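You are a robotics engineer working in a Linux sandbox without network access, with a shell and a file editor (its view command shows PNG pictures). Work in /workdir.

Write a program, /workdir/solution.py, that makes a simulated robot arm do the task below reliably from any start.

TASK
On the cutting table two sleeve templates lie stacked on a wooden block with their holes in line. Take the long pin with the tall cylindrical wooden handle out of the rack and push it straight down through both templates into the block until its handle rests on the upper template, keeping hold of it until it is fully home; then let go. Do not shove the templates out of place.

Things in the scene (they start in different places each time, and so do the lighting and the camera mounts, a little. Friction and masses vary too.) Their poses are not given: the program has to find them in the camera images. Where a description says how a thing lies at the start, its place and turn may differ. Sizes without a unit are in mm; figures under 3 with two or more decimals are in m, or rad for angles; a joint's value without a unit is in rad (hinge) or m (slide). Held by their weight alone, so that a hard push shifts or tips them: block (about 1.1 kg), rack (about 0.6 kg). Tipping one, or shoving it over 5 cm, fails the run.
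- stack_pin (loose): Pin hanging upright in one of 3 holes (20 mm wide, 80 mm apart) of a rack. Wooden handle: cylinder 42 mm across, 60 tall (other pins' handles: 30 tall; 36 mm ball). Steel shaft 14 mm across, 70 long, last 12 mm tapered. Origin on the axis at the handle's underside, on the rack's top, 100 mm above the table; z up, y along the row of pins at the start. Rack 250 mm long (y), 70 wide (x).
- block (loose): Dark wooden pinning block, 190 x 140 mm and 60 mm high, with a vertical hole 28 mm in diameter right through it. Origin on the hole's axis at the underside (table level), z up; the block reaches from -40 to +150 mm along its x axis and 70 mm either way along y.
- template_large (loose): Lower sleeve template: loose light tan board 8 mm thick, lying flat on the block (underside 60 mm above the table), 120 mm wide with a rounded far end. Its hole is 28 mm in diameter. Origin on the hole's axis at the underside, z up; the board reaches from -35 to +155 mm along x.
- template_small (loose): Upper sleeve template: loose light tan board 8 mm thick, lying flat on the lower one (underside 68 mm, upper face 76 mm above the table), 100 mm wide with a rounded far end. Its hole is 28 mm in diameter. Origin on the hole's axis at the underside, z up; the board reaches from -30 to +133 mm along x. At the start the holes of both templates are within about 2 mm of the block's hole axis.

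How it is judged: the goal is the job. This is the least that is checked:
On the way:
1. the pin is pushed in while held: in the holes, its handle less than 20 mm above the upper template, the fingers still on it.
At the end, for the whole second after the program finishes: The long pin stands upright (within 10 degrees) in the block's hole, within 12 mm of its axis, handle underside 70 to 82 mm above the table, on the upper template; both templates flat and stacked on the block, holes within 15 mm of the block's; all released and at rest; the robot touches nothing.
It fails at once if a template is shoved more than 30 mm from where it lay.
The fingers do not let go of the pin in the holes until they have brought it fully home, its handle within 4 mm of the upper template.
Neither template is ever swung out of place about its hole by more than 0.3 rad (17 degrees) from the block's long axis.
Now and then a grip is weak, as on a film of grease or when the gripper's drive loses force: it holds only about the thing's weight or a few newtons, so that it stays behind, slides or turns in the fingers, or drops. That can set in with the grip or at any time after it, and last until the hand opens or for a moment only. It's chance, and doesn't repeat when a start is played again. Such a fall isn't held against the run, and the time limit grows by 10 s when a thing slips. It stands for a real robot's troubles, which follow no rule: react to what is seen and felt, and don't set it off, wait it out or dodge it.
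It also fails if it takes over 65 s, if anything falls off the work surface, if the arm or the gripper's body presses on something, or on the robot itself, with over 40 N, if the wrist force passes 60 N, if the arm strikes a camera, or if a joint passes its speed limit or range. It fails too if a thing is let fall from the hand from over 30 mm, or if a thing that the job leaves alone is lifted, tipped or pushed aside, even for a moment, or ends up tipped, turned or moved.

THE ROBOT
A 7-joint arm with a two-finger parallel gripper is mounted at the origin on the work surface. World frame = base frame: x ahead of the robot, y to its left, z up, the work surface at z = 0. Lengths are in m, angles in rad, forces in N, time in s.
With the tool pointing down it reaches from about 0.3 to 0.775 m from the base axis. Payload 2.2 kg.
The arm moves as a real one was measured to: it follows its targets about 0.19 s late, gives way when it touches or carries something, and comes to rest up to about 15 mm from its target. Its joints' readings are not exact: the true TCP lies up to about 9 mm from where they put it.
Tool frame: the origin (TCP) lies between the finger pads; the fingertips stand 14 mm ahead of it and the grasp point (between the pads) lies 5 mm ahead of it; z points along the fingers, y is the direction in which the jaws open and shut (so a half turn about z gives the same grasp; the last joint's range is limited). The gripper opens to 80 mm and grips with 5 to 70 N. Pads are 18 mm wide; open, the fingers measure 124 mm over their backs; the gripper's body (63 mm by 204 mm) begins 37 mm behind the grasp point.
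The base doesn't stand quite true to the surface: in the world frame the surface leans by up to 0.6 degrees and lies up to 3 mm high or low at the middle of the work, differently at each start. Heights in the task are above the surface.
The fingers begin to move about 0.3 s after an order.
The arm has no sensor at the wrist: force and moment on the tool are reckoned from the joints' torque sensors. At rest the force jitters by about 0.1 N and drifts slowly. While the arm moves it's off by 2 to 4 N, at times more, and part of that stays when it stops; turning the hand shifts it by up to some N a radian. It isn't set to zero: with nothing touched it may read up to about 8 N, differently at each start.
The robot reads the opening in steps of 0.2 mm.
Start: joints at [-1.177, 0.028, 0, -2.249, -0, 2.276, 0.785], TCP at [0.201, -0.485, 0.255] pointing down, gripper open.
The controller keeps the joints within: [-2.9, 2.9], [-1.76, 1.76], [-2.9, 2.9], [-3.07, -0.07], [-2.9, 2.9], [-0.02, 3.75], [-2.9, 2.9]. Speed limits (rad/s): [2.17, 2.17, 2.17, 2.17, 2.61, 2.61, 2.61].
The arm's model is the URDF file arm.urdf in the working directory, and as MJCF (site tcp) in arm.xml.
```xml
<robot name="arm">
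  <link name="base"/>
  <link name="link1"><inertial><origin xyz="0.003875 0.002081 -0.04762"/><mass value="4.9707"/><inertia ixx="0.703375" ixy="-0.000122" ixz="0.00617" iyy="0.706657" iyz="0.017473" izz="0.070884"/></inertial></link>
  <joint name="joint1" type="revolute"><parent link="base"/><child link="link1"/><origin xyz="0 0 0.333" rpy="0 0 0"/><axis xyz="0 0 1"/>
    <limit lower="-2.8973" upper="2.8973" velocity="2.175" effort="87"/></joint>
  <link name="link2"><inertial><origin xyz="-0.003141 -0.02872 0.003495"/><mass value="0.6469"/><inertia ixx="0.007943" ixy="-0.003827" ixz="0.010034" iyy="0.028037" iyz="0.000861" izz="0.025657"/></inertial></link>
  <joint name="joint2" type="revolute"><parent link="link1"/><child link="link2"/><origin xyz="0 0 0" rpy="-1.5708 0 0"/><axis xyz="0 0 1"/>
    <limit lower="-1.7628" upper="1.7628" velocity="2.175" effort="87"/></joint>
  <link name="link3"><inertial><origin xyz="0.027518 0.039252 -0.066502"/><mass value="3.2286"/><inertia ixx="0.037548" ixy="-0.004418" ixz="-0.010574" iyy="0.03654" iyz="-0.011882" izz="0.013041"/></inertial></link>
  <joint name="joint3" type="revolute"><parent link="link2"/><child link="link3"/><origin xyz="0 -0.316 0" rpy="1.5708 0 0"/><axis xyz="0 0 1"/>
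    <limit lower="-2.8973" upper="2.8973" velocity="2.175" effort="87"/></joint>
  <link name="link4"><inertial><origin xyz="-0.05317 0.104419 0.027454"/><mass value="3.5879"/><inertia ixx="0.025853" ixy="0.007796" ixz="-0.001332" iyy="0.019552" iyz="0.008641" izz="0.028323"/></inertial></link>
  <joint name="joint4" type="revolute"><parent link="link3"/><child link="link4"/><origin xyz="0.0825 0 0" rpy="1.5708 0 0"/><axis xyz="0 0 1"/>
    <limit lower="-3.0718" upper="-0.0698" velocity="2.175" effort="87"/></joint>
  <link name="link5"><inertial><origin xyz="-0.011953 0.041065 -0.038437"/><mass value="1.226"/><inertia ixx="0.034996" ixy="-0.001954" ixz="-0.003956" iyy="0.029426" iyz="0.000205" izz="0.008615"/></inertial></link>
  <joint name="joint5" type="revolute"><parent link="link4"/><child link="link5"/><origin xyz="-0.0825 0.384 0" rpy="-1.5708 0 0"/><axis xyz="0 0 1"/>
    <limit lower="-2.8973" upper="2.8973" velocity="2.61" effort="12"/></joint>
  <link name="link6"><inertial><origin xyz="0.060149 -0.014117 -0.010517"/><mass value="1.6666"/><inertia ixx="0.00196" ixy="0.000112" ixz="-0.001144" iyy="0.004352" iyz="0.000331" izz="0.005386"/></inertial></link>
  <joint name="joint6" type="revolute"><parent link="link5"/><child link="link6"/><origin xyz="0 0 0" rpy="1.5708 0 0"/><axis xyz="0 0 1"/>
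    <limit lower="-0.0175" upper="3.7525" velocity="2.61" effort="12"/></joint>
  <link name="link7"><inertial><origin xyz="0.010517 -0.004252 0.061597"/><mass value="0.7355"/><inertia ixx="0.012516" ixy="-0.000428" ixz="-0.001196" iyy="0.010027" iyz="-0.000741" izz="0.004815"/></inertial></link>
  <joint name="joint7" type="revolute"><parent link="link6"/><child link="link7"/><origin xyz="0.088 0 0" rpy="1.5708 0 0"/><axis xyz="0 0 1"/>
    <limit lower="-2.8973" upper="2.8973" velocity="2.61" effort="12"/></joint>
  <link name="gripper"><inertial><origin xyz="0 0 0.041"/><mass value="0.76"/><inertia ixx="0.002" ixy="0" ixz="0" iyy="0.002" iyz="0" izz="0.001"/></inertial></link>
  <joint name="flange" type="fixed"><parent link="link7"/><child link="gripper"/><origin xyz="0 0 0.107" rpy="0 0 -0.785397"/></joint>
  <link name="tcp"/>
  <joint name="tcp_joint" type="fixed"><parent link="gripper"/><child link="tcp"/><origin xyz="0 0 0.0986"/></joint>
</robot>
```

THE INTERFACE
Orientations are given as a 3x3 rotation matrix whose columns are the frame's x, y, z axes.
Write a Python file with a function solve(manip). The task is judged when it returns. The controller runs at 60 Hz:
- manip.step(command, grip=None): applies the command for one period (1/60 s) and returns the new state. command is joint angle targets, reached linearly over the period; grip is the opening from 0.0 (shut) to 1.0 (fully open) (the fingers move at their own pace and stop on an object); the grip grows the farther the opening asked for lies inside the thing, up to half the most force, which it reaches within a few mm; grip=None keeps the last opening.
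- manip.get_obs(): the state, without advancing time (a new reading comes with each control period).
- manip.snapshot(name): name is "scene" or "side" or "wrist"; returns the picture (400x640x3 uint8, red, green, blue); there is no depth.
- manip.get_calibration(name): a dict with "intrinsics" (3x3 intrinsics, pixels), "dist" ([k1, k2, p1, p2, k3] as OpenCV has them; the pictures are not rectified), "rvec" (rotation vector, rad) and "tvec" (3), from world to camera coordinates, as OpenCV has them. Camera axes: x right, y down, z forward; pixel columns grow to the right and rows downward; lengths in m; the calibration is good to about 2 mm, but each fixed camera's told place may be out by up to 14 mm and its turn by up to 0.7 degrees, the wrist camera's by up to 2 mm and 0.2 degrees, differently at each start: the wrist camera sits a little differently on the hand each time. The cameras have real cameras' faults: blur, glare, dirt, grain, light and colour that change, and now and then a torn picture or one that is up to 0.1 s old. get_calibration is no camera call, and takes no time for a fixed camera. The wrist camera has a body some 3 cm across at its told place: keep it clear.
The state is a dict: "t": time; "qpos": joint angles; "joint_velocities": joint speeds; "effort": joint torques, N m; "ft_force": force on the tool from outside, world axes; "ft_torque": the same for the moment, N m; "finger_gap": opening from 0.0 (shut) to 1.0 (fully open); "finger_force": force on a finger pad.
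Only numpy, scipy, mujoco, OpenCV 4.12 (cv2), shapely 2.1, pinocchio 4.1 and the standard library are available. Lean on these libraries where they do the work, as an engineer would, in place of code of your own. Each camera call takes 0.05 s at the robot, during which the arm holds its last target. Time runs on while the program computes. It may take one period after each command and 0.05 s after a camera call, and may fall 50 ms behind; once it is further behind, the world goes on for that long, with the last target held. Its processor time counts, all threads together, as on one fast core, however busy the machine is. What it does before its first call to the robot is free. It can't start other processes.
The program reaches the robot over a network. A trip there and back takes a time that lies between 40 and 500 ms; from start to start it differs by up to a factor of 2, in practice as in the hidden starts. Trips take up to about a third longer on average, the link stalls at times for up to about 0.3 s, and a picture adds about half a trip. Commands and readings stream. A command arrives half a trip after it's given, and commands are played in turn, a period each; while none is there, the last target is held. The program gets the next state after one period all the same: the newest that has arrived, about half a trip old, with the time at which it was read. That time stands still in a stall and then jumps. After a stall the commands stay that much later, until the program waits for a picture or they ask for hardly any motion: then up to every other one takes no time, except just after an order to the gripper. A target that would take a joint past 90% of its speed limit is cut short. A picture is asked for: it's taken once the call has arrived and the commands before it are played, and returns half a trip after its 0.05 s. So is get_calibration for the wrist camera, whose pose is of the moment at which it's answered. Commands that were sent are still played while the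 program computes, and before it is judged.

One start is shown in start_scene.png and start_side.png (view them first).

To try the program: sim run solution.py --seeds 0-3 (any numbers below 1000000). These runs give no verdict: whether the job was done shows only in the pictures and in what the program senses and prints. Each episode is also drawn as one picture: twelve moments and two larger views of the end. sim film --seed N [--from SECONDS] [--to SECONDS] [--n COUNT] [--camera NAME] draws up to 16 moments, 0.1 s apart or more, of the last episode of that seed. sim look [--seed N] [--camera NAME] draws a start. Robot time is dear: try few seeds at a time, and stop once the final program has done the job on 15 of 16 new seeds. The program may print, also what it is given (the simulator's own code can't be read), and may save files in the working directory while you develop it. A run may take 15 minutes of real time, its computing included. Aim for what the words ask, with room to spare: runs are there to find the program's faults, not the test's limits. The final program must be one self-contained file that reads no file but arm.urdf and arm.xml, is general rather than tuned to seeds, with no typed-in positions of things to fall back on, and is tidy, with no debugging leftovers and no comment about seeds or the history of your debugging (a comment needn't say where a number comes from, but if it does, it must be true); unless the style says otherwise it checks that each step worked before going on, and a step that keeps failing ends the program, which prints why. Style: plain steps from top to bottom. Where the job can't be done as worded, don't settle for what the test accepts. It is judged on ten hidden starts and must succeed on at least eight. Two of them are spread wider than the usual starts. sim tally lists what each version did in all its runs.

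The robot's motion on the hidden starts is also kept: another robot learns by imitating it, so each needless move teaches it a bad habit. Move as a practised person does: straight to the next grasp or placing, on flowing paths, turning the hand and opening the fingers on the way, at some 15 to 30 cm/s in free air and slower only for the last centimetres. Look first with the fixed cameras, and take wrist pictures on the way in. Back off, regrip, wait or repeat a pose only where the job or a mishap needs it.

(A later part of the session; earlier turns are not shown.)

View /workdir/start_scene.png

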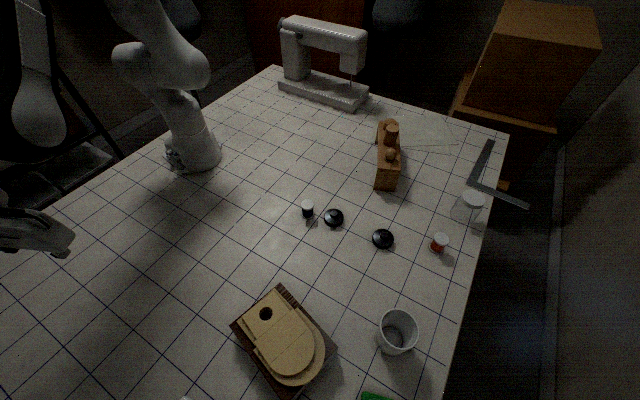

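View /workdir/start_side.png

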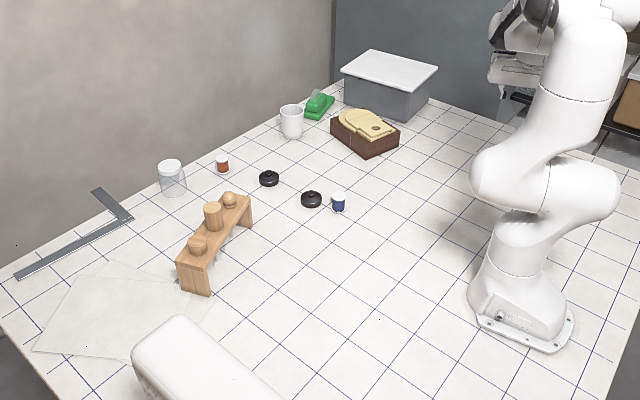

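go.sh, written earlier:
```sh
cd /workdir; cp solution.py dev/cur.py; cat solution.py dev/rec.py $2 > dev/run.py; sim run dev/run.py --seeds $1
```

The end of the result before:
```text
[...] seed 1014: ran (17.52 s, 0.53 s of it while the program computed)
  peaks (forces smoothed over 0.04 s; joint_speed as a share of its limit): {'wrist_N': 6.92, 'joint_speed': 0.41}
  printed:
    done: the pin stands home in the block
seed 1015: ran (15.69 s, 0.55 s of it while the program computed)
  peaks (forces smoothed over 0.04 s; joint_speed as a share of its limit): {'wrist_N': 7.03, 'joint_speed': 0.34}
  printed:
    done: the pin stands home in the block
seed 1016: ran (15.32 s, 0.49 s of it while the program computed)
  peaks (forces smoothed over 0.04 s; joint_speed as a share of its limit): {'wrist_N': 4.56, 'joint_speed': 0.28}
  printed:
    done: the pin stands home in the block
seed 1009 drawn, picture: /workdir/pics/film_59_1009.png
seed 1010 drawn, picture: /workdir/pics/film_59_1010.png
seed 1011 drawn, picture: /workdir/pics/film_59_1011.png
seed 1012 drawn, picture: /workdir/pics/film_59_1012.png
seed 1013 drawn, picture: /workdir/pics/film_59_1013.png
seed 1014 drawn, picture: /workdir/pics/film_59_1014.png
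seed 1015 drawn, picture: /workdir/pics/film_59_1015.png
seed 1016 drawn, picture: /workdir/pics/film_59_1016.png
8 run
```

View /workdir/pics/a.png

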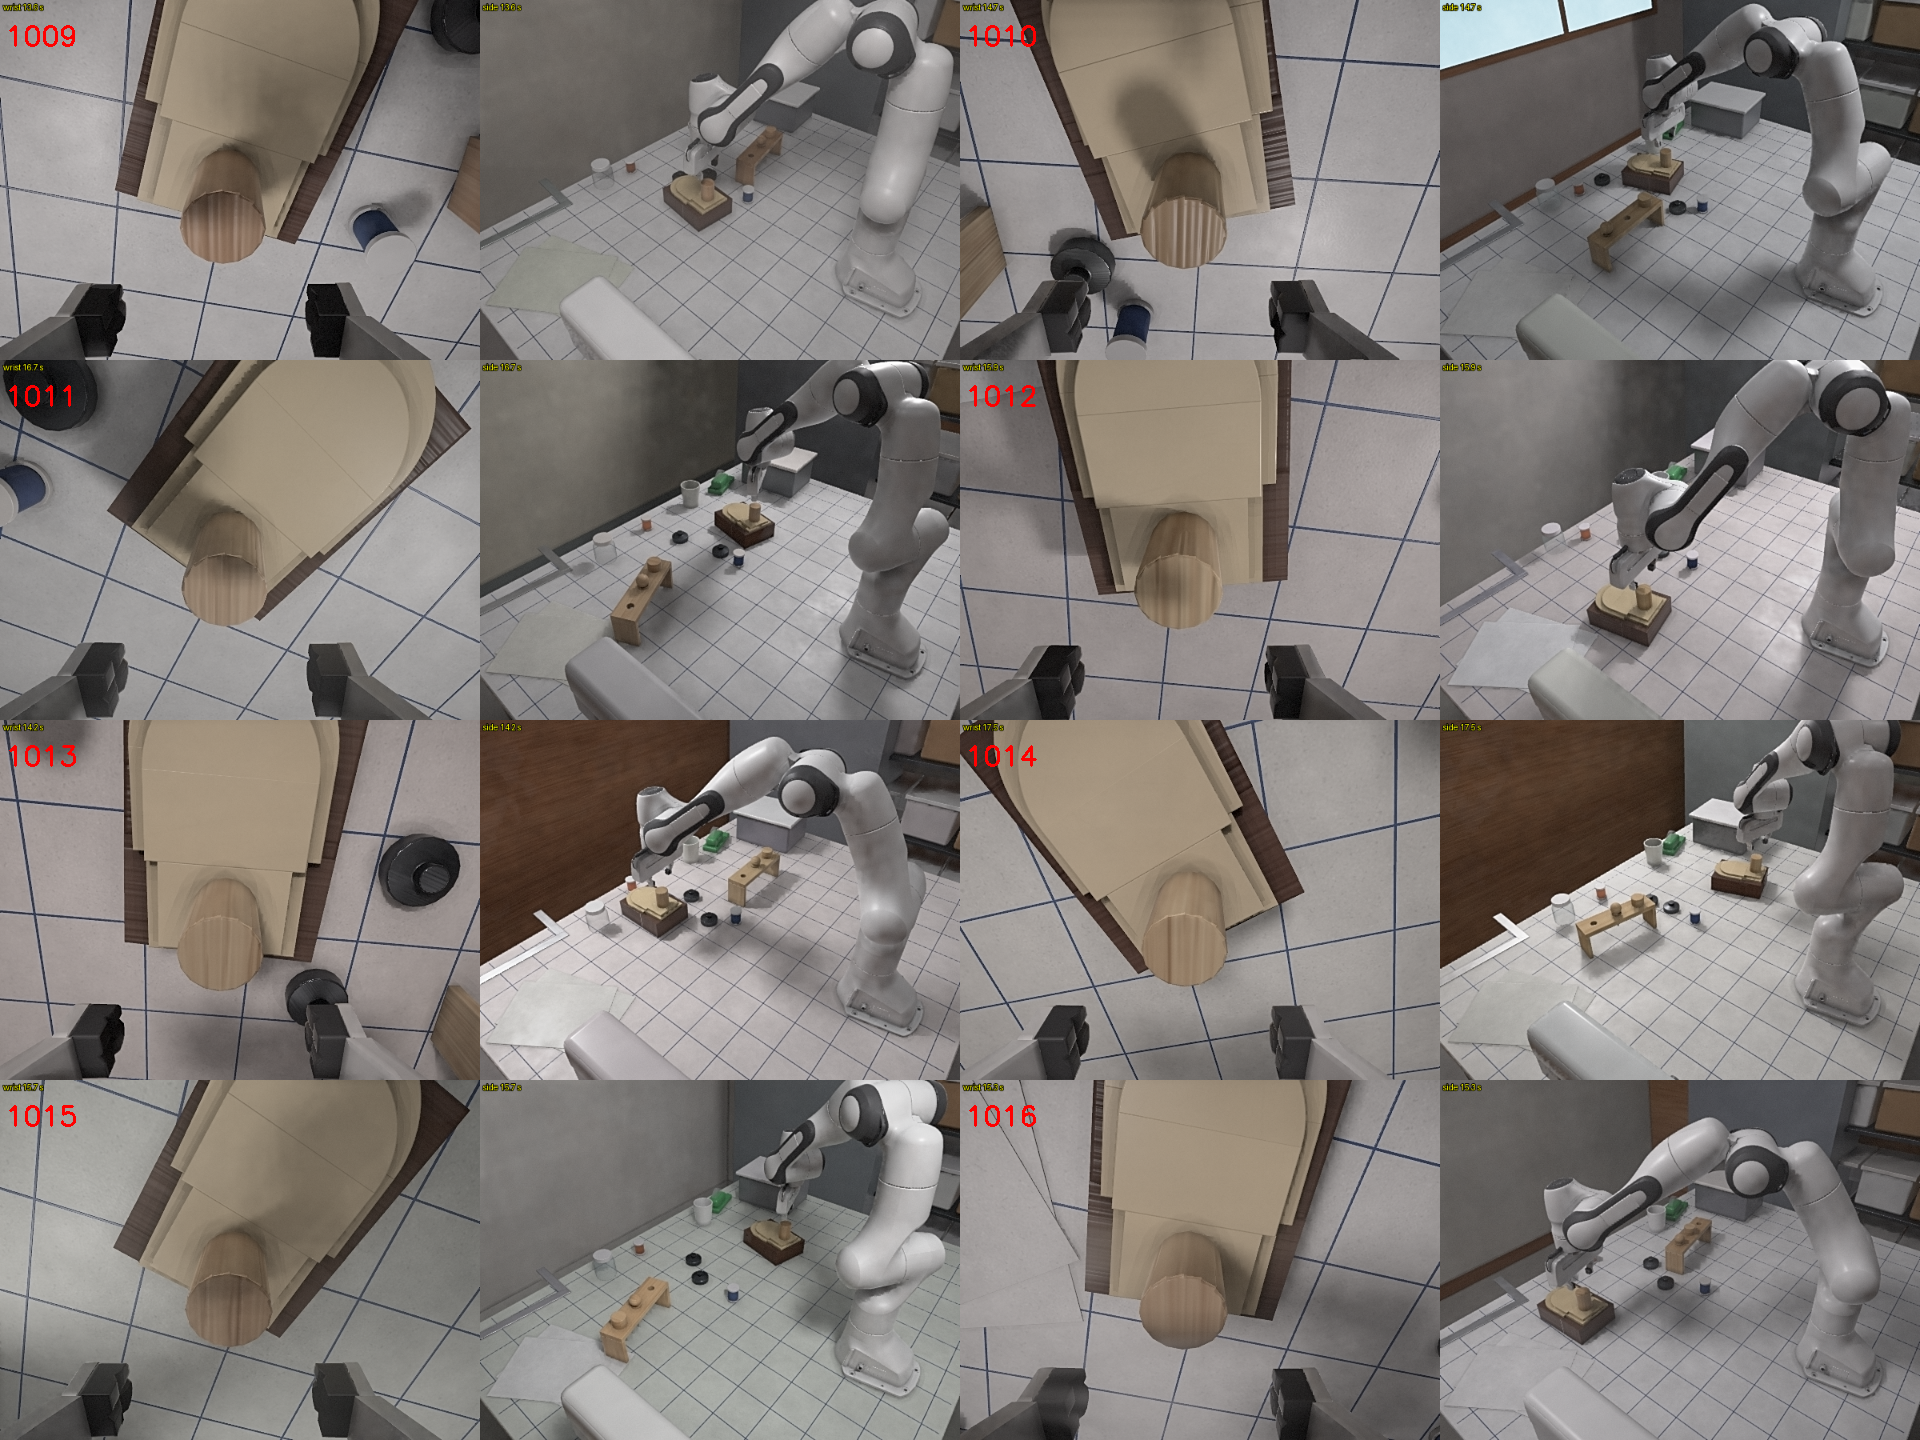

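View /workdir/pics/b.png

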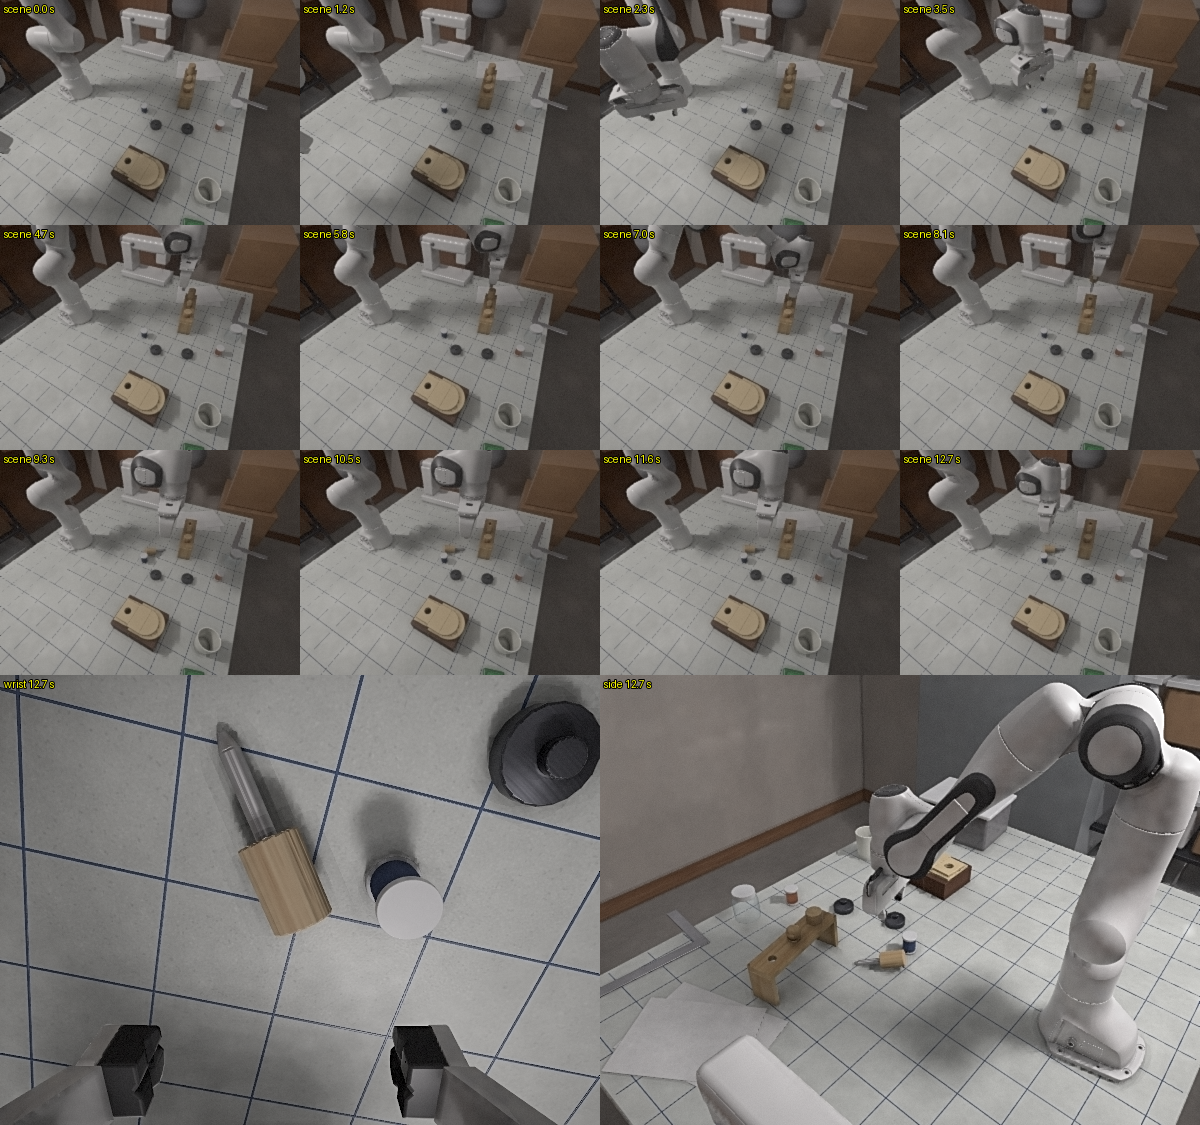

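```bash
cd /workdir; sed -i 's/count = {2: 21, 3: 11, 4: 7}\[/count = {2: 21, 3: 11, 4: 7, 5: 5}[/' solution.py; mv data/run_* data/drop/; bash dev/go.sh 31,37,38,39 dev/inj_drop.py | tee dev/f3.txt | grep -v "^ *-\?0\.[0-9]* -\?0"; python3 dev/ends.py dev/f3.txt
```

View /workdir/pics/a.png

```text
seed 31: ran (39.04 s, 1.14 s of it while the program computed)
  peaks (forces smoothed over 0.04 s; joint_speed as a share of its limit): {'wrist_N': 4.17, 'joint_speed': 0.42}
  printed:
       fit_rack 0.73 [609.2 274.  110.8] [15.4 -4.9  5.8]
       fit_standing_pin 0.43 [594.5 353.6 110.8] [-1.6  0.7  0. ]
     0.08  6.8 take err [ 0.5 -0.2 -0.8] F [-5.2 -1.3  1.1]
    the grip gave way: looking for the pin
       find_fallen_pin 0.68 [458.9 156.6  23.9] [-850.4 -525.8  -20.6]
     12.7 swing_to err [-1.2  0.8  0.2] F [-4.9 -2.2 -0.4]
     15.3 swing_to err [0.6 1.1 2.4] F [-4.5 -2.8 -0.4]
       fit_fallen_pin 0.67 [458.7 157.4  23.7] [-0.2  0.8 -0.2]
     17.0 take err [1.1 0.2 0.5] F [-9.3 -2.   1.4]
     20.4 swing_to err [ 0.4 -0.4  2.9] F [-7.1 -2.5 -3.1]
     25.7 swing_to err [ 0.2 -0.3  3. ] F [-7.2 -5.  -0.2]
       fit_fallen_pin 0.69 [366.2 278.8  21.3] [ 0.2 -1.2 -2.6]
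     27.3 take err [ 0.2 -0.9 -0. ] F [-5.6 -6.5 -0.9]
     31.7 swing_to err [-0.9  3.1 -0.1] F [-5.9 -2.8 -0.6]
       fit_held_pin 0.60 [21.7  0.2 31.8] [-626.4    1.2 -779.5]
       fit_hole 0.79 [ 546.5 -268.2   87.4] [1.9 8.4 1.8]
     34.4 insert err [ 1.3 -0.9  2. ] F [-5.5 -1.8  1.9]
     35.1 press_home err [ 2.6 -1.8  8.8] F [-8.  -1.3  3. ]
       fit_standing_pin 0.41 [ 550.3 -266.1   87.4] [3.7 2.1 0. ]
       fit_standing_pin 0.42 [ 550.5 -266.5   87.4] [3.9 1.7 0. ]
       fit_standing_pin 0.42 [ 550.5 -266.5   87.4] [3.9 1.7 0. ]
    stopped: the pin was pressed home, but the last picture does not show it standing in the hole
    data/run_216446566.pkl
seed 37: ran (14.36 s, 0.82 s of it while the program computed)
  peaks (forces smoothed over 0.04 s; joint_speed as a share of its limit): {'wrist_N': 3.22, 'joint_speed': 0.39}
  printed:
       fit_rack 0.69 [619.1 248.6 101.4] [-5.4  0.6 -3.6]
       fit_standing_pin 0.61 [618.1 250.1 101.4] [-1.   1.5  0. ]
     0.21  6.9 take err [-0.5  0.  -0.4] F [-3.5  1.2 -0.5]
    the grip gave way: looking for the pin
       find_fallen_pin 0.79 [605.8 -14.8  21.4] [ 460.  -887.9    5.1]
     12.6 swing_to err [ 1.1  1.3 -0.7] F [-3.7  1.1 -2.1]
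     12.6 swing_to err [ 1.1  1.3 -0.7] F [-3.7  1.1 -2.1]
     12.6 swing_to err [ 1.1  1.3 -0.7] F [-3.7  1.1 -2.1]
    stopped: the hand cannot get at the fallen pin without touching other things
    data/run_216411780.pkl
seed 38: ran (16.89 s, 0.87 s of it while the program computed)
  peaks (forces smoothed over 0.04 s; joint_speed as a share of its limit): {'wrist_N': 3.19, 'joint_speed': 0.39}
  printed:
       fit_rack 0.73 [ 453.8 -180.2  106.1] [ 6.4 -2.4  1.1]
       fit_standing_pin 0.62 [ 452.3 -177.7  106.1] [-1.5  2.5  0. ]
     0.25  4.8 take err [ 0.2  0.3 -0.1] F [3.6 0.7 0.9]
    the grip gave way: looking for the pin
       find_fallen_pin 0.74 [477.3  75.3  24.4] [112.  993.6 -15.2]
      9.9 swing_to err [ 0.2 -1.6 -2. ] F [3.8 1.6 0.9]
      9.9 swing_to err [ 0.2 -1.6 -2. ] F [3.8 1.6 0.9]
     13.8 swing_to err [-0.3 -0.6  2.4] F [5.6 1.1 1.1]
       fit_fallen_pin 0.66 [476.4  80.   24.1] [-0.8  4.7 -0.4]
     15.4 take err [ 0.8 -0.1  0.3] F [4.7 1.6 1.1]
     15.4 swing_to err [ 0.8 -0.1  0.3] F [4.7 1.6 1.1]
    stopped: the arm cannot bring the fallen pin to a free place
    data/run_216415148.pkl
seed 39: ran (20.52 s, 0.86 s of it while the program computed)
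  peaks (forces smoothed over 0.04 s; joint_speed as a share of its limit): {'wrist_N': 3.8, 'joint_speed': 0.4}
  printed:
       fit_rack 0.69 [567.4 179.4 107.2] [-3.  -5.2  2.2]
       fit_standing_pin 0.61 [565.   99.  107.2] [-1.  -0.5  0. ]
     0.26  6.5 take err [-0.2 -0.3 -0.3] F [-5.2  4.2  0.8]
    the grip gave way: looking for the pin
       fit_rack 0.69 [567.5 179.5 108.2] [0.2 0.  1. ]
       fit_standing_pin 0.59 [565.7  96.  108.2] [-0.5 -3.5  0. ]
     0.25 10.9 take err [ 0.3  0.6 -0.1] F [-6.6  6.4  3.6]
    the grip gave way: looking for the pin
       fit_standing_pin 0.27 [ 613.2 -176.3   82.8] [ 13.6 -12.1   0. ]
       fit_standing_pin 0.27 [ 613.2 -175.6   82.8] [ 13.6 -11.4   0. ]
       fit_standing_pin 0.27 [ 613.2 -176.    82.8] [ 13.6 -11.7   0. ]
       find_fallen_pin 0.78 [715.6 -15.3  26.8] [471.  881.9 -22. ]
     18.8 swing_to err [-0.2  0.2 -0.4] F [-6.   5.2 -0. ]
     18.8 swing_to err [-0.2  0.2 -0.4] F [-6.   5.2 -0. ]
     18.8 swing_to err [-0.2  0.2 -0.4] F [-6.   5.2 -0. ]
    stopped: the hand cannot get at the fallen pin without touching other things
    data/run_216436506.pkl
seed 31 drawn, picture: /workdir/pics/film_63_31.png
seed 37 drawn, picture: /workdir/pics/film_63_37.png
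seed 38 drawn, picture: /workdir/pics/film_63_38.png
seed 39 drawn, picture: /workdir/pics/film_63_39.png
4 run
```

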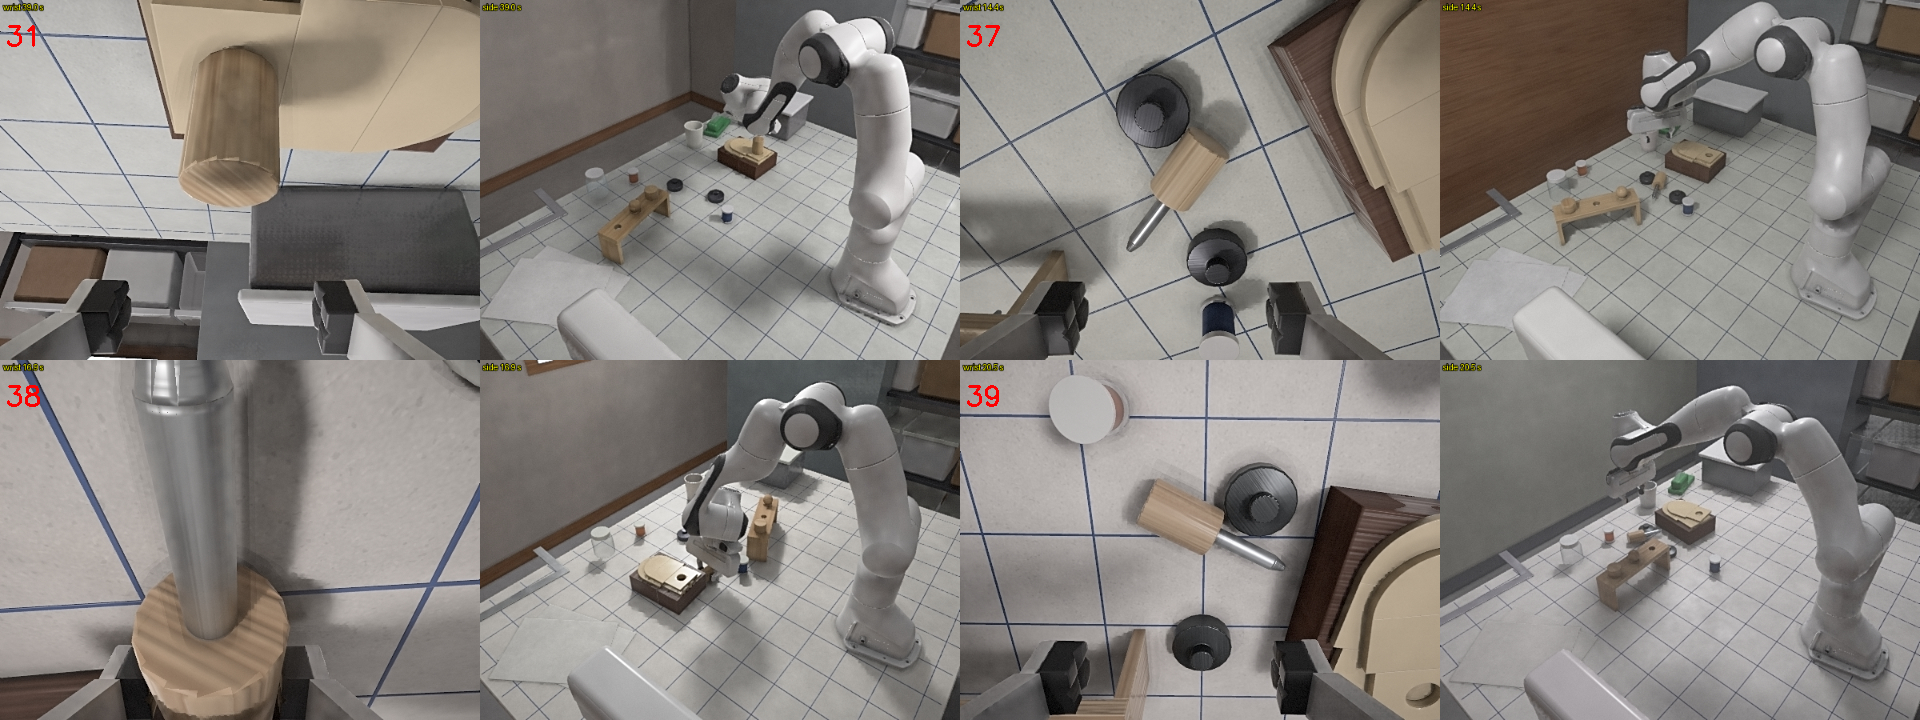

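```bash
cd /workdir; python3 dev/trace.py data/run_216436506.pkl 6.3 9 8 | cut -c1-30,85-; cat > dev/t9.py <<'E'
import sys;sys.path.insert(0,'.')
import solution as S
from solution import *
import pickle
np.set_printoptions(precision=2,suppress=True,linewidth=200)
def mk(p): return View(p['picture'],dict(intrinsics=p['K'],dist=np.zeros(5)),p['pose'])
def load(f):
    d=pickle.load(open(f,'rb'));V=[mk(p) for p in d['pics'][:2]];sf=find_stack(V);rf=find_rack(V,sf)
    rack=[x for x in d['fits'] if x[1]=='RACK'][-1][3]
    sc=SimpleNamespace(views=V,rack_fits=rf,rack=rack,stack=frame(.8*(rack-raised(mean_pose(rf),DROOP))[:3,3])@raised(mean_pose(sf),DROOP))
    sc.clutter=find_clutter(aligned(V,sc));p=d['pics'][2]
    r=SimpleNamespace(q=d['log'][-1][0],mount=np.linalg.inv(hand_pose(p['state']['qpos']))@p['pose']);r.target=lambda:hand_pose(r.q)
    return d,sc,r,[x for x in d['fits'] if x[1]=='PIN'][-1][3]
if __name__=='__main__':
  for f in ('216411780','216436506'):
    d,sc,r,pin=load('data/run_%s.pkl'%f)
    for dz in (-.02,0,.015):
      for lean in(0,-.35,.35):
        for fl in (0,1):
            H=lying_grasp(pin@frame(dz*Z),np.pi/2+lean,fl);P=np.vstack([apply(T,hand_points(r)) for T in approach_to(H)])
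            c=clearance(sc,P[:,None]);print(f,dz,lean,fl,'%.1f'%(c.min()*1e3),hand_points(r)[c.argmin()%len(hand_points(r))]*100,distant_joints(H,r.q) is not None)
  d,sc,r,pin=load('data/run_216415148.pkl');held=np.linalg.inv(r.target())@pin;here=route(r.q,[(at_swing_height(r.target()),FAST)],.1)[-1];print(here)
  for T in free_places(r,sc,pin):
    H=T@np.linalg.inv(held);q=joints_above(r,sc,(raised(H,.02),H));print(T[:3,3],T[:3,2],clearance(sc,apply(H,hand_points(r))),distant_joints(H,r.q),q,q is not None and swing_is_clear(r,sc,here,q))
E
OMP_NUM_THREADS=1 python3 dev/t9.py
```

```text
6.30 [565.   99.  147.2] [-0.21 0.0
6.42 [565.   99.  147.2] [-0.29 0.3
6.57 [565.   99.  147.6] [-0.21 35.0
6.70 [565.1  99.  154.2] [-0.31 35.0
6.83 [565.2  99.  171.3] [ -0.41.1 35.0
6.97 [565.2  99.  190.3] [ -0.41.4 15.4
7.10 [565.2  99.  196.6] [ -0.41.4 15.3
7.23 [565.2  99.  195.9] [  0.38.4 0.0
7.37 [565.2  99.  192.6] [ 1. 3 0.0
7.50 [565.2  99.  191.8] [ 1.10 0.0
7.63 [565.2  99.  191.8] [ 1.10 0.0
7.77 [565.2  99.  191.8] [ 1. 0 0.0
7.89 [565.2  99.  191.8] [ 0.40 0.0
8.03 [565.2  99.  191.8] [ 0. 8 0.0
8.16 [565.2  99.  191.8] [-0.10 0.0
8.30 [565.2  99.  192.7] [-0.19 0.0
8.43 [565.4  99.  199.5] [-0.37 0.0
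8.57 [565.7  99.2 211.4] [ -0.66.0 0.0
8.70 [565.8  99.4 220.2] [ -0.66.0 0.0
8.83 [565.9  99.4 222.2] [ -0.66.0 0.0
8.97 [566.   99.5 222.2] [ 0.20 0.0
216411780 -0.02 0 0 -9.1 [-0.9   3.95  1.4 ] True
216411780 -0.02 0 1 -9.1 [ 0.9  -3.95  1.4 ] True
216411780 -0.02 -0.35 0 -11.1 [-0.9   3.95 -1.  ] True
216411780 -0.02 -0.35 1 -11.1 [ 0.9  -3.95 -1.  ] True
216411780 -0.02 0.35 0 -10.2 [-0.9   3.95  1.4 ] True
216411780 -0.02 0.35 1 -10.2 [ 0.9  -3.95  1.4 ] True
216411780 0 0 0 -12.0 [-0.9   3.95  1.4 ] True
216411780 0 0 1 -12.0 [ 0.9  -3.95  1.4 ] True
216411780 0 -0.35 0 -12.0 [-0.9   3.95  1.4 ] True
216411780 0 -0.35 1 -12.1 [10.26  0.86 -7.91] True
216411780 0 0.35 0 -12.0 [-0.9   3.95  1.4 ] True
216411780 0 0.35 1 -12.0 [ 0.9  -3.95  1.4 ] True
216411780 0.015 0 0 -12.0 [-0.9   3.95  1.4 ] True
216411780 0.015 0 1 -12.0 [-0.9  -3.95  1.4 ] True
216411780 0.015 -0.35 0 -12.0 [0.9  3.95 1.4 ] True
216411780 0.015 -0.35 1 -12.5 [ 8.26  0.86 -5.91] True
216411780 0.015 0.35 0 -12.0 [-0.9   3.95  1.4 ] True
216411780 0.015 0.35 1 -12.0 [-0.9  -3.95  1.4 ] True
216436506 -0.02 0 0 -9.6 [ 0.9  -3.95 -1.  ] True
216436506 -0.02 0 1 -9.6 [-0.9   3.95 -1.  ] True
216436506 -0.02 -0.35 0 -11.3 [ 0.9  -3.95 -1.  ] True
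216436506 -0.02 -0.35 1 -11.3 [-0.9   3.95 -1.  ] True
216436506 -0.02 0.35 0 -11.5 [ 0.9  -3.95  1.4 ] True
216436506 -0.02 0.35 1 -11.5 [-0.9   3.95  1.4 ] True
216436506 0 0 0 -5.9 [ 0.9  -3.95  1.4 ] True
216436506 0 0 1 -5.9 [-0.9   3.95  1.4 ] True
216436506 0 -0.35 0 -8.3 [ 0.9  -3.95  1.4 ] True
216436506 0 -0.35 1 -8.3 [-0.9   3.95  1.4 ] True
216436506 0 0.35 0 -9.9 [ 0.9  -3.95 -1.  ] True
216436506 0 0.35 1 -9.9 [-0.9   3.95 -1.  ] True
216436506 0.015 0 0 7.3 [ 0.9  -3.95  1.4 ] True
216436506 0.015 0 1 7.3 [-0.9   3.95  1.4 ] True
216436506 0.015 -0.35 0 4.8 [ 0.9  -3.95  1.4 ] False
216436506 0.015 -0.35 1 0.7 [ 8.26  0.87 -5.91] True
216436506 0.015 0.35 0 -4.6 [ 3.2 -5.1 -3.2] True
216436506 0.015 0.35 1 -4.6 [-3.2   2.55 -3.2 ] True
[ 0.13 -0.13  0.01 -2.4   0.49  2.3   2.28]
[0.37 0.35 0.02] [0.11 0.99 0.  ] 0.002724389113323957 [ 0.66  0.55  0.22 -2.27  1.2   3.04  2.12] None False
[0.33 0.35 0.02] [0.11 0.99 0.  ] 0.01653322016608568 [ 0.73  0.52  0.23 -2.3   1.42  3.06  1.97] None False
[ 0.33 -0.26  0.02] [-0.11 -0.99  0.  ] -0.0025749436849708458 [-0.72  0.4  -0.07 -2.48 -1.47  2.88 -0.02] None False
```

```bash
cd /workdir; python3 - <<'E'
s=open('solution.py').read()
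def rep(a,b):
    global s
    assert a in s,a
    s=s.replace(a,b)
rep("def lying_grasp(pin, angle, flipped=False):","def lying_grasp(pin, angle, flipped=False, along=0.033):")
rep("apply(pin, 0.033 * Z)","apply(pin, along * Z)")
rep('''    plumb = [(square, flipped) for flipped in (False, True)]
    leaning = [(square + lean, flipped) for lean in (-0.35, 0.35) for flipped in (False, True)]
    found = places and (go_to_lying(robot, scene, pin, plumb) or go_to_lying(robot, scene, pin, leaning))
    if not found:
        raise Failure("the hand cannot get at the fallen pin without touching other things")
''','''    for lean, along in itertools.product((0, -0.35, 0.35), (0.033, 0.047, 0.015)):
        found = go_to_lying(robot, scene, pin, [(square + lean, flipped, along) for flipped in (False, True)])
        if found:
            break
    else:
        raise Failure("the hand cannot get at the fallen pin without touching other things")
''')
rep('''    places = free_places(robot, scene, pin)
''','''    places = free_places(robot, scene, pin)
    if not places:
        raise Failure("there is no free place at which to regrip the fallen pin")
''')
rep("itertools.islice(good, 3)","itertools.islice(good, 10)")
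rep("A few poses on the table, near the pin's, at which","Poses on the table at which")
rep("if score > 0.44:","if score > 0.37:")
open('solution.py','w').write(s)
E
OMP_NUM_THREADS=1 python3 dev/t9.py | tail -10; mv data/run_* data/drop/;  bash dev/go.sh 38,39 dev/inj_drop.py | tee dev/f3.txt | grep -v "^ *-\?0\.[0-9]* -\?0"; python3 dev/ends.py dev/f3.txt
```

View /workdir/pics/a.png

```text
216436506 0.015 -0.35 1 0.7 [ 8.26  0.87 -5.91] True
216436506 0.015 0.35 0 -4.6 [ 3.2 -5.1 -3.2] True
216436506 0.015 0.35 1 -4.6 [-3.2   2.55 -3.2 ] True
[ 0.13 -0.13  0.01 -2.4   0.49  2.3   2.28]
[0.37 0.35 0.02] [0.11 0.99 0.  ] 0.002724389113323957 [ 0.66  0.55  0.22 -2.27  1.2   3.04  2.12] None False
[0.33 0.35 0.02] [0.11 0.99 0.  ] 0.01653322016608568 [ 0.73  0.52  0.23 -2.3   1.42  3.06  1.97] None False
[ 0.33 -0.26  0.02] [-0.11 -0.99  0.  ] -0.0025749436849708458 [-0.72  0.4  -0.07 -2.48 -1.47  2.88 -0.02] None False
[ 0.33 -0.3   0.02] [-0.11 -0.99  0.  ] 0.017164312774343077 [-0.34  0.67 -0.19 -2.09  2.41  3.49  2.68] None False
[ 0.33 -0.33  0.02] [-0.11 -0.99  0.  ] 0.030738318378792123 [-0.51  0.69 -0.07 -2.02  2.31  3.53  2.68] None False
[ 0.33 -0.37  0.02] [ 0.62 -0.78  0.  ] 0.038595665472097335 [-0.56  0.6  -0.08 -2.18  1.77  3.19  2.43] None False
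seed 38: stopped at 24.97 s: the arm or the gripper's body pressed on something with over 40 N (arm wrist1 on sewing_machine_c2) (24.97 s, 0.93 s of it while the program computed)
  peaks (forces smoothed over 0.04 s; joint_speed as a share of its limit): {'wrist_N': 19.46, 'joint_speed': 0.47}
  printed:
       fit_rack 0.73 [ 453.8 -180.4  106.1] [ 6.4 -2.5  1.1]
       fit_standing_pin 0.62 [ 452.4 -177.6  106.1] [-1.4  2.7  0. ]
     0.24  4.8 take err [ 0.2  0.3 -0.1] F [4.1 2.5 2.7]
    the grip gave way: looking for the pin
       find_fallen_pin 0.75 [477.1  74.9  24.1] [103.1 994.2 -31.1]
      9.8 swing_to err [ 0.2 -1.6 -2. ] F [4.  2.4 1. ]
      9.8 swing_to err [ 0.2 -1.6 -2. ] F [4.  2.4 1. ]
      9.8 swing_to err [ 0.2 -1.6 -2. ] F [4.  2.4 1. ]
     13.2 swing_to err [0.3 0.1 3. ] F [5.1 2.8 0.6]
       fit_fallen_pin 0.54 [480.1  91.5  23.9] [ 2.9 16.7 -0.2]
     14.9 take err [ 0.9 -0.3  0.9] F [6.4 1.6 2.2]
     18.6 swing_to err [ 0.7 -1.5  1.9] F [ 3.5  3.2 -0.6]
    data/run_216532807.pkl
seed 39: ran (16.09 s, 0.82 s of it while the program computed)
  peaks (forces smoothed over 0.04 s; joint_speed as a share of its limit): {'wrist_N': 3.0, 'joint_speed': 0.35}
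  printed:
       fit_rack 0.68 [567.4 179.4 107.2] [-3.  -5.2  2.2]
       fit_standing_pin 0.61 [565.   98.9 107.2] [-1.  -0.5  0. ]
     0.26  6.4 take err [-0.2 -0.3 -0.3] F [-4.5  5.3  0.2]
    the grip gave way: looking for the pin
       fit_standing_pin 0.23 [ 589.3 -168.6   82.8] [-10.3  -4.4   0. ]
       fit_standing_pin 0.23 [ 588.2 -168.6   82.8] [-11.4  -4.3   0. ]
       fit_standing_pin 0.23 [ 589.3 -168.6   82.8] [-10.3  -4.4   0. ]
       find_fallen_pin 0.76 [694.8 -21.9  24.4] [395.8 918.2 -15.3]
     14.2 swing_to err [-0.2  0.2 -0.3] F [-5.6  1.9 -2.2]
     14.2 swing_to err [-0.2  0.2 -0.3] F [-5.6  1.9 -2.2]
     14.2 swing_to err [-0.2  0.2 -0.3] F [-5.6  1.9 -2.2]
     14.2 swing_to err [-0.2  0.2 -0.3] F [-5.6  1.9 -2.2]
     14.2 swing_to err [-0.2  0.2 -0.3] F [-5.6  1.9 -2.2]
     14.2 swing_to err [-0.2  0.2 -0.3] F [-5.6  1.9 -2.2]
     14.2 swing_to err [-0.2  0.2 -0.3] F [-5.6  1.9 -2.2]
     14.2 swing_to err [-0.2  0.2 -0.3] F [-5.6  1.9 -2.2]
     14.2 swing_to err [-0.2  0.2 -0.3] F [-5.6  1.9 -2.2]
     14.2 swing_to err [-0.2  0.2 -0.3] F [-5.6  1.9 -2.2]
    stopped: the hand cannot get at the fallen pin without touching other things
    data/run_216519087.pkl
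seed 38 drawn, picture: /workdir/pics/film_65_38.png
seed 39 drawn, picture: /workdir/pics/film_65_39.png
2 run
```

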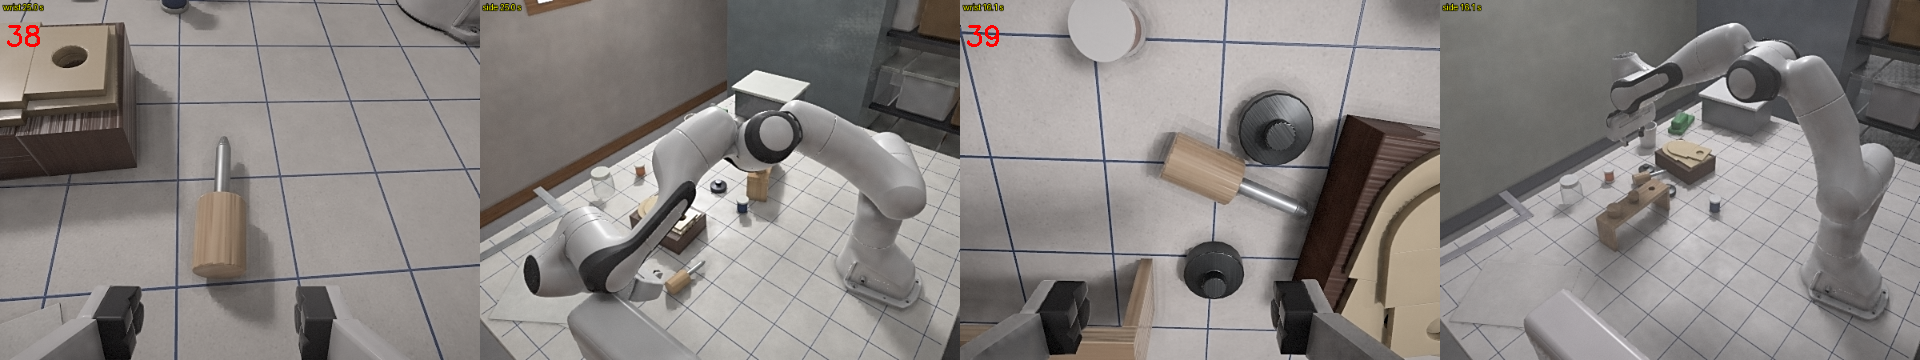

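```bash
cd /workdir; python3 - <<'E'
s=open('solution.py').read()
def rep(a,b):
    global s
    assert a in s,a
    s=s.replace(a,b)
rep("MARGIN = 0.004\n","""WORK_AHEAD, WORK_ASIDE = 0.76, 0.44  # the hand stays within these: tall, pale things beyond do not show as clutter
MARGIN = 0.004
""")
rep('''from the stack, the rack with its pins, and the clutter."""''','''from the stack, the rack with its pins,
    the clutter and the bounds of the work."""''')
rep('''    for bounds, T in ((STACK''','''    room = np.minimum(room, WORK_ASIDE - abs(points[..., 1]))
    room = np.minimum(room, np.maximum(WORK_AHEAD - points[..., 0], points[..., 2] - 0.12))
    for bounds, T in ((STACK''')
rep('''        if apply(hand_pose(q), points)[:, 2].min() < RACK_TOP + 0.05:
''','''        _, y, z = apply(hand_pose(q), points).T
        if z.min() < RACK_TOP + 0.05 or y.max() > WORK_ASIDE + 0.03 or y.min() < -WORK_ASIDE - 0.2:
''')
rep(" or y.max() > WORK_ASIDE + 0.03 or y.min() < -WORK_ASIDE - 0.2:"," or abs(y).max() > max(WORK_ASIDE + 0.03, at_start):")
rep('''    for q in np.linspace(start, end, 12):''','''    at_start = abs(apply(hand_pose(start), points)[:, 1]).max() + 0.001
    for q in np.linspace(start, end, 12):''')
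rep('''above everything on the table and the arm off the cameras."""''','''above the work and no farther out than its bounds,
    and the arm off the cameras."""''')
rep("robot.fingers(), 0.018)","robot.fingers(), 0.011)")
rep("(spots[:, 0] > 0.3) & (abs(spots[:, 1]) < 0.38)]","(spots[:, 0] > 0.3)]")
rep("needs[needs[:, 2] < 0.15] @ R.T","needs @ R.T")
open('solution.py','w').write(s)
E
mv data/run_* data/drop/;  bash dev/go.sh 38,29,31,40 dev/inj_drop.py | tee dev/f3.txt | grep -v "^ *-\?0\.[0-9]* -\?0" | uniq; python3 dev/ends.py dev/f3.txt
```

View /workdir/pics/a.png

```text
seed 38: ran (16.27 s, 0.89 s of it while the program computed)
  peaks (forces smoothed over 0.04 s; joint_speed as a share of its limit): {'wrist_N': 3.2, 'joint_speed': 0.39}
  printed:
       fit_rack 0.73 [ 453.8 -180.2  106.1] [ 6.4 -2.4  1.1]
       fit_standing_pin 0.62 [ 452.3 -177.7  106.1] [-1.5  2.5  0. ]
     0.25  4.8 take err [ 0.2  0.3 -0.1] F [3.2 1.1 1.1]
    the grip gave way: looking for the pin
       find_fallen_pin 0.74 [477.1  75.1  24.4] [102.2 994.6 -15.3]
      9.9 swing_to err [ 0.2 -1.6 -1.9] F [4.  1.3 1.1]
     13.2 swing_to err [0.3 0.1 2.9] F [3.3 3.  1. ]
       fit_fallen_pin 0.65 [479.3  76.7  25.3] [2.2 1.6 0.9]
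     14.8 take err [ 0.9 -0.1  1. ] F [5.9 1.8 2. ]
     14.8 swing_to err [ 0.9 -0.1  1. ] F [5.9 1.8 2. ]
    stopped: the arm cannot bring the fallen pin to a free place
    data/run_216588134.pkl
seed 29: ran (40.93 s, 1.16 s of it while the program computed)
  peaks (forces smoothed over 0.04 s; joint_speed as a share of its limit): {'wrist_N': 6.46, 'joint_speed': 0.54}
  printed:
       fit_rack 0.68 [ 389.7 -359.6  108.8] [  3.  -18.5   3.8]
       fit_standing_pin 0.54 [ 351.2 -427.5  108.8] [0.1 2.2 0. ]
     0.16  4.1 take err [ 0.3 -0.   0. ] F [-3.9  3.  -0.5]
    the grip gave way: looking for the pin
       find_fallen_pin 0.64 [ 373.6 -246.    24.5] [-913.6  406.2   17.8]
      9.7 swing_to err [ 0.  -1.2 -0.9] F [-4.6  4.8  0. ]
     15.2 swing_to err [ 0.1 -0.2  2.4] F [-5.6 -3.5 -0.5]
       fit_fallen_pin 0.71 [ 380.7 -245.8   26.8] [7.1 0.2 2.2]
     16.9 take err [ 1.  -0.6  0.3] F [-5.4 -4.3  0.9]
     22.3 swing_to err [ 1.  -1.4  5. ] F [-1.7 -1.4 -1.3]
     28.0 swing_to err [0.4 0.4 7.3] F [-7.6  3.2 -0. ]
       fit_fallen_pin 0.71 [327.  343.8  19.6] [-3.  -8.2 -4.9]
     29.6 take err [ 0.5 -0.2  0.6] F [-8.3  1.7  0.4]
     34.8 swing_to err [-3.8  1.6  1.2] F [-2.  -2.7 -1.9]
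       fit_held_pin 0.69 [19.8  0.1 30.4] [-626.5    0.4 -779.4]
       fit_hole 0.79 [485.8 131.8  82. ] [ 7.5 12.7 -2. ]
     37.8 insert err [2.3 0.6 6.1] F [-5.5 -3.1  6.3]
     37.8 press_home err [2.3 0.6 6.1] F [-5.5 -3.1  6.3]
       fit_standing_pin 0.59 [486.6 134.1  82. ] [0.8 2.3 0. ]
    done: the pin stands home in the block
    data/run_216623330.pkl
seed 31: ran (42.63 s, 1.26 s of it while the program computed)
  peaks (forces smoothed over 0.04 s; joint_speed as a share of its limit): {'wrist_N': 7.41, 'joint_speed': 0.42}
  printed:
       fit_rack 0.73 [609.2 274.  110.8] [15.4 -4.9  5.8]
       fit_standing_pin 0.43 [594.5 353.6 110.8] [-1.5  0.7  0. ]
     0.09  6.8 take err [ 0.4 -0.2 -0.5] F [-5.4 -1.6  1.5]
    the grip gave way: looking for the pin
       fit_rack 0.66 [608.9 273.7 111.7] [-0.2 -0.3  1. ]
       fit_standing_pin 0.46 [595.6 350.5 111.7] [-0.3 -2.1  0. ]
     0.17 11.4 take err [-0.1  1.   0. ] F [-5.4 -0.9  2.1]
    the grip gave way: looking for the pin
       find_fallen_pin 0.68 [474.9 149.4  25.2] [-861.3 -507.8  -17.5]
     17.2 swing_to err [-0.6  1.2  0.3] F [-7.7 -2.  -0.7]
     19.8 swing_to err [0.4 0.9 3.2] F [-5.5 -2.5 -1.4]
       fit_fallen_pin 0.68 [474.7 150.2  23.8] [-0.2  0.8 -1.4]
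     21.5 take err [1.2 0.1 1.2] F [-6.9 -1.1  1.8]
     24.9 swing_to err [ 0.2 -0.6  3.3] F [-6.4 -2.8 -0.8]
     30.2 swing_to err [ 0.1 -0.1  2.3] F [-6.5 -4.1 -0.5]
       fit_fallen_pin 0.53 [405.5 283.3  21.6] [ 3.5  3.3 -3.6]
     31.9 take err [-0.3 -0.5  0.1] F [-5.9 -5.4  1.5]
     36.0 swing_to err [-0.7  3.   0.4] F [-8.  -0.3 -0.6]
       fit_held_pin 0.52 [22.9  2.9 31.9] [-607.     1.2 -794.7]
       fit_hole 0.80 [ 546.5 -268.2   87.1] [1.9 8.4 1.5]
     38.8 insert err [ 1.5 -0.9  2.6] F [-5.6 -2.9  1.3]
     39.5 press_home err [ 2.2 -1.7  9.1] F [-9.1 -1.6  6. ]
       fit_standing_pin 0.41 [ 547.5 -268.2   87.1] [1. 0. 0.]
    done: the pin stands home in the block
    data/run_216633406.pkl
seed 40: ran (15.52 s, 1.01 s of it while the program computed)
  peaks (forces smoothed over 0.04 s; joint_speed as a share of its limit): {'wrist_N': 2.68, 'joint_speed': 0.63}
  printed:
       fit_rack 0.70 [569.3 250.4 103.6] [  3.8 -10.6  -1.4]
       fit_standing_pin 0.58 [546.2 173.4 103.6] [-1.2 -0.1  0. ]
     0.22  6.3 take err [-0.3 -0.3 -0.3] F [-0.8  1.   1.6]
    the grip gave way: looking for the pin
       fit_standing_pin 0.22 [ 560.4 -165.4   79.9] [  0.6 -10.6   0. ]
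       fit_standing_pin 0.23 [ 560.5 -165.3   79.9] [  0.6 -10.5   0. ]
       fit_standing_pin 0.23 [ 560.4 -165.4   79.9] [  0.6 -10.6   0. ]
       find_fallen_pin 0.79 [723.9 -36.4  24. ] [998.1  60.7 -12.9]
     13.6 swing_to err [-0.5  0.1 -0.5] F [-2.3  0.6  2.9]
    stopped: the hand cannot get at the fallen pin without touching other things
    data/run_216588832.pkl
seed 29 drawn, picture: /workdir/pics/film_69_29.png
seed 31 drawn, picture: /workdir/pics/film_69_31.png
seed 38 drawn, picture: /workdir/pics/film_69_38.png
seed 40 drawn, picture: /workdir/pics/film_69_40.png
4 run
```

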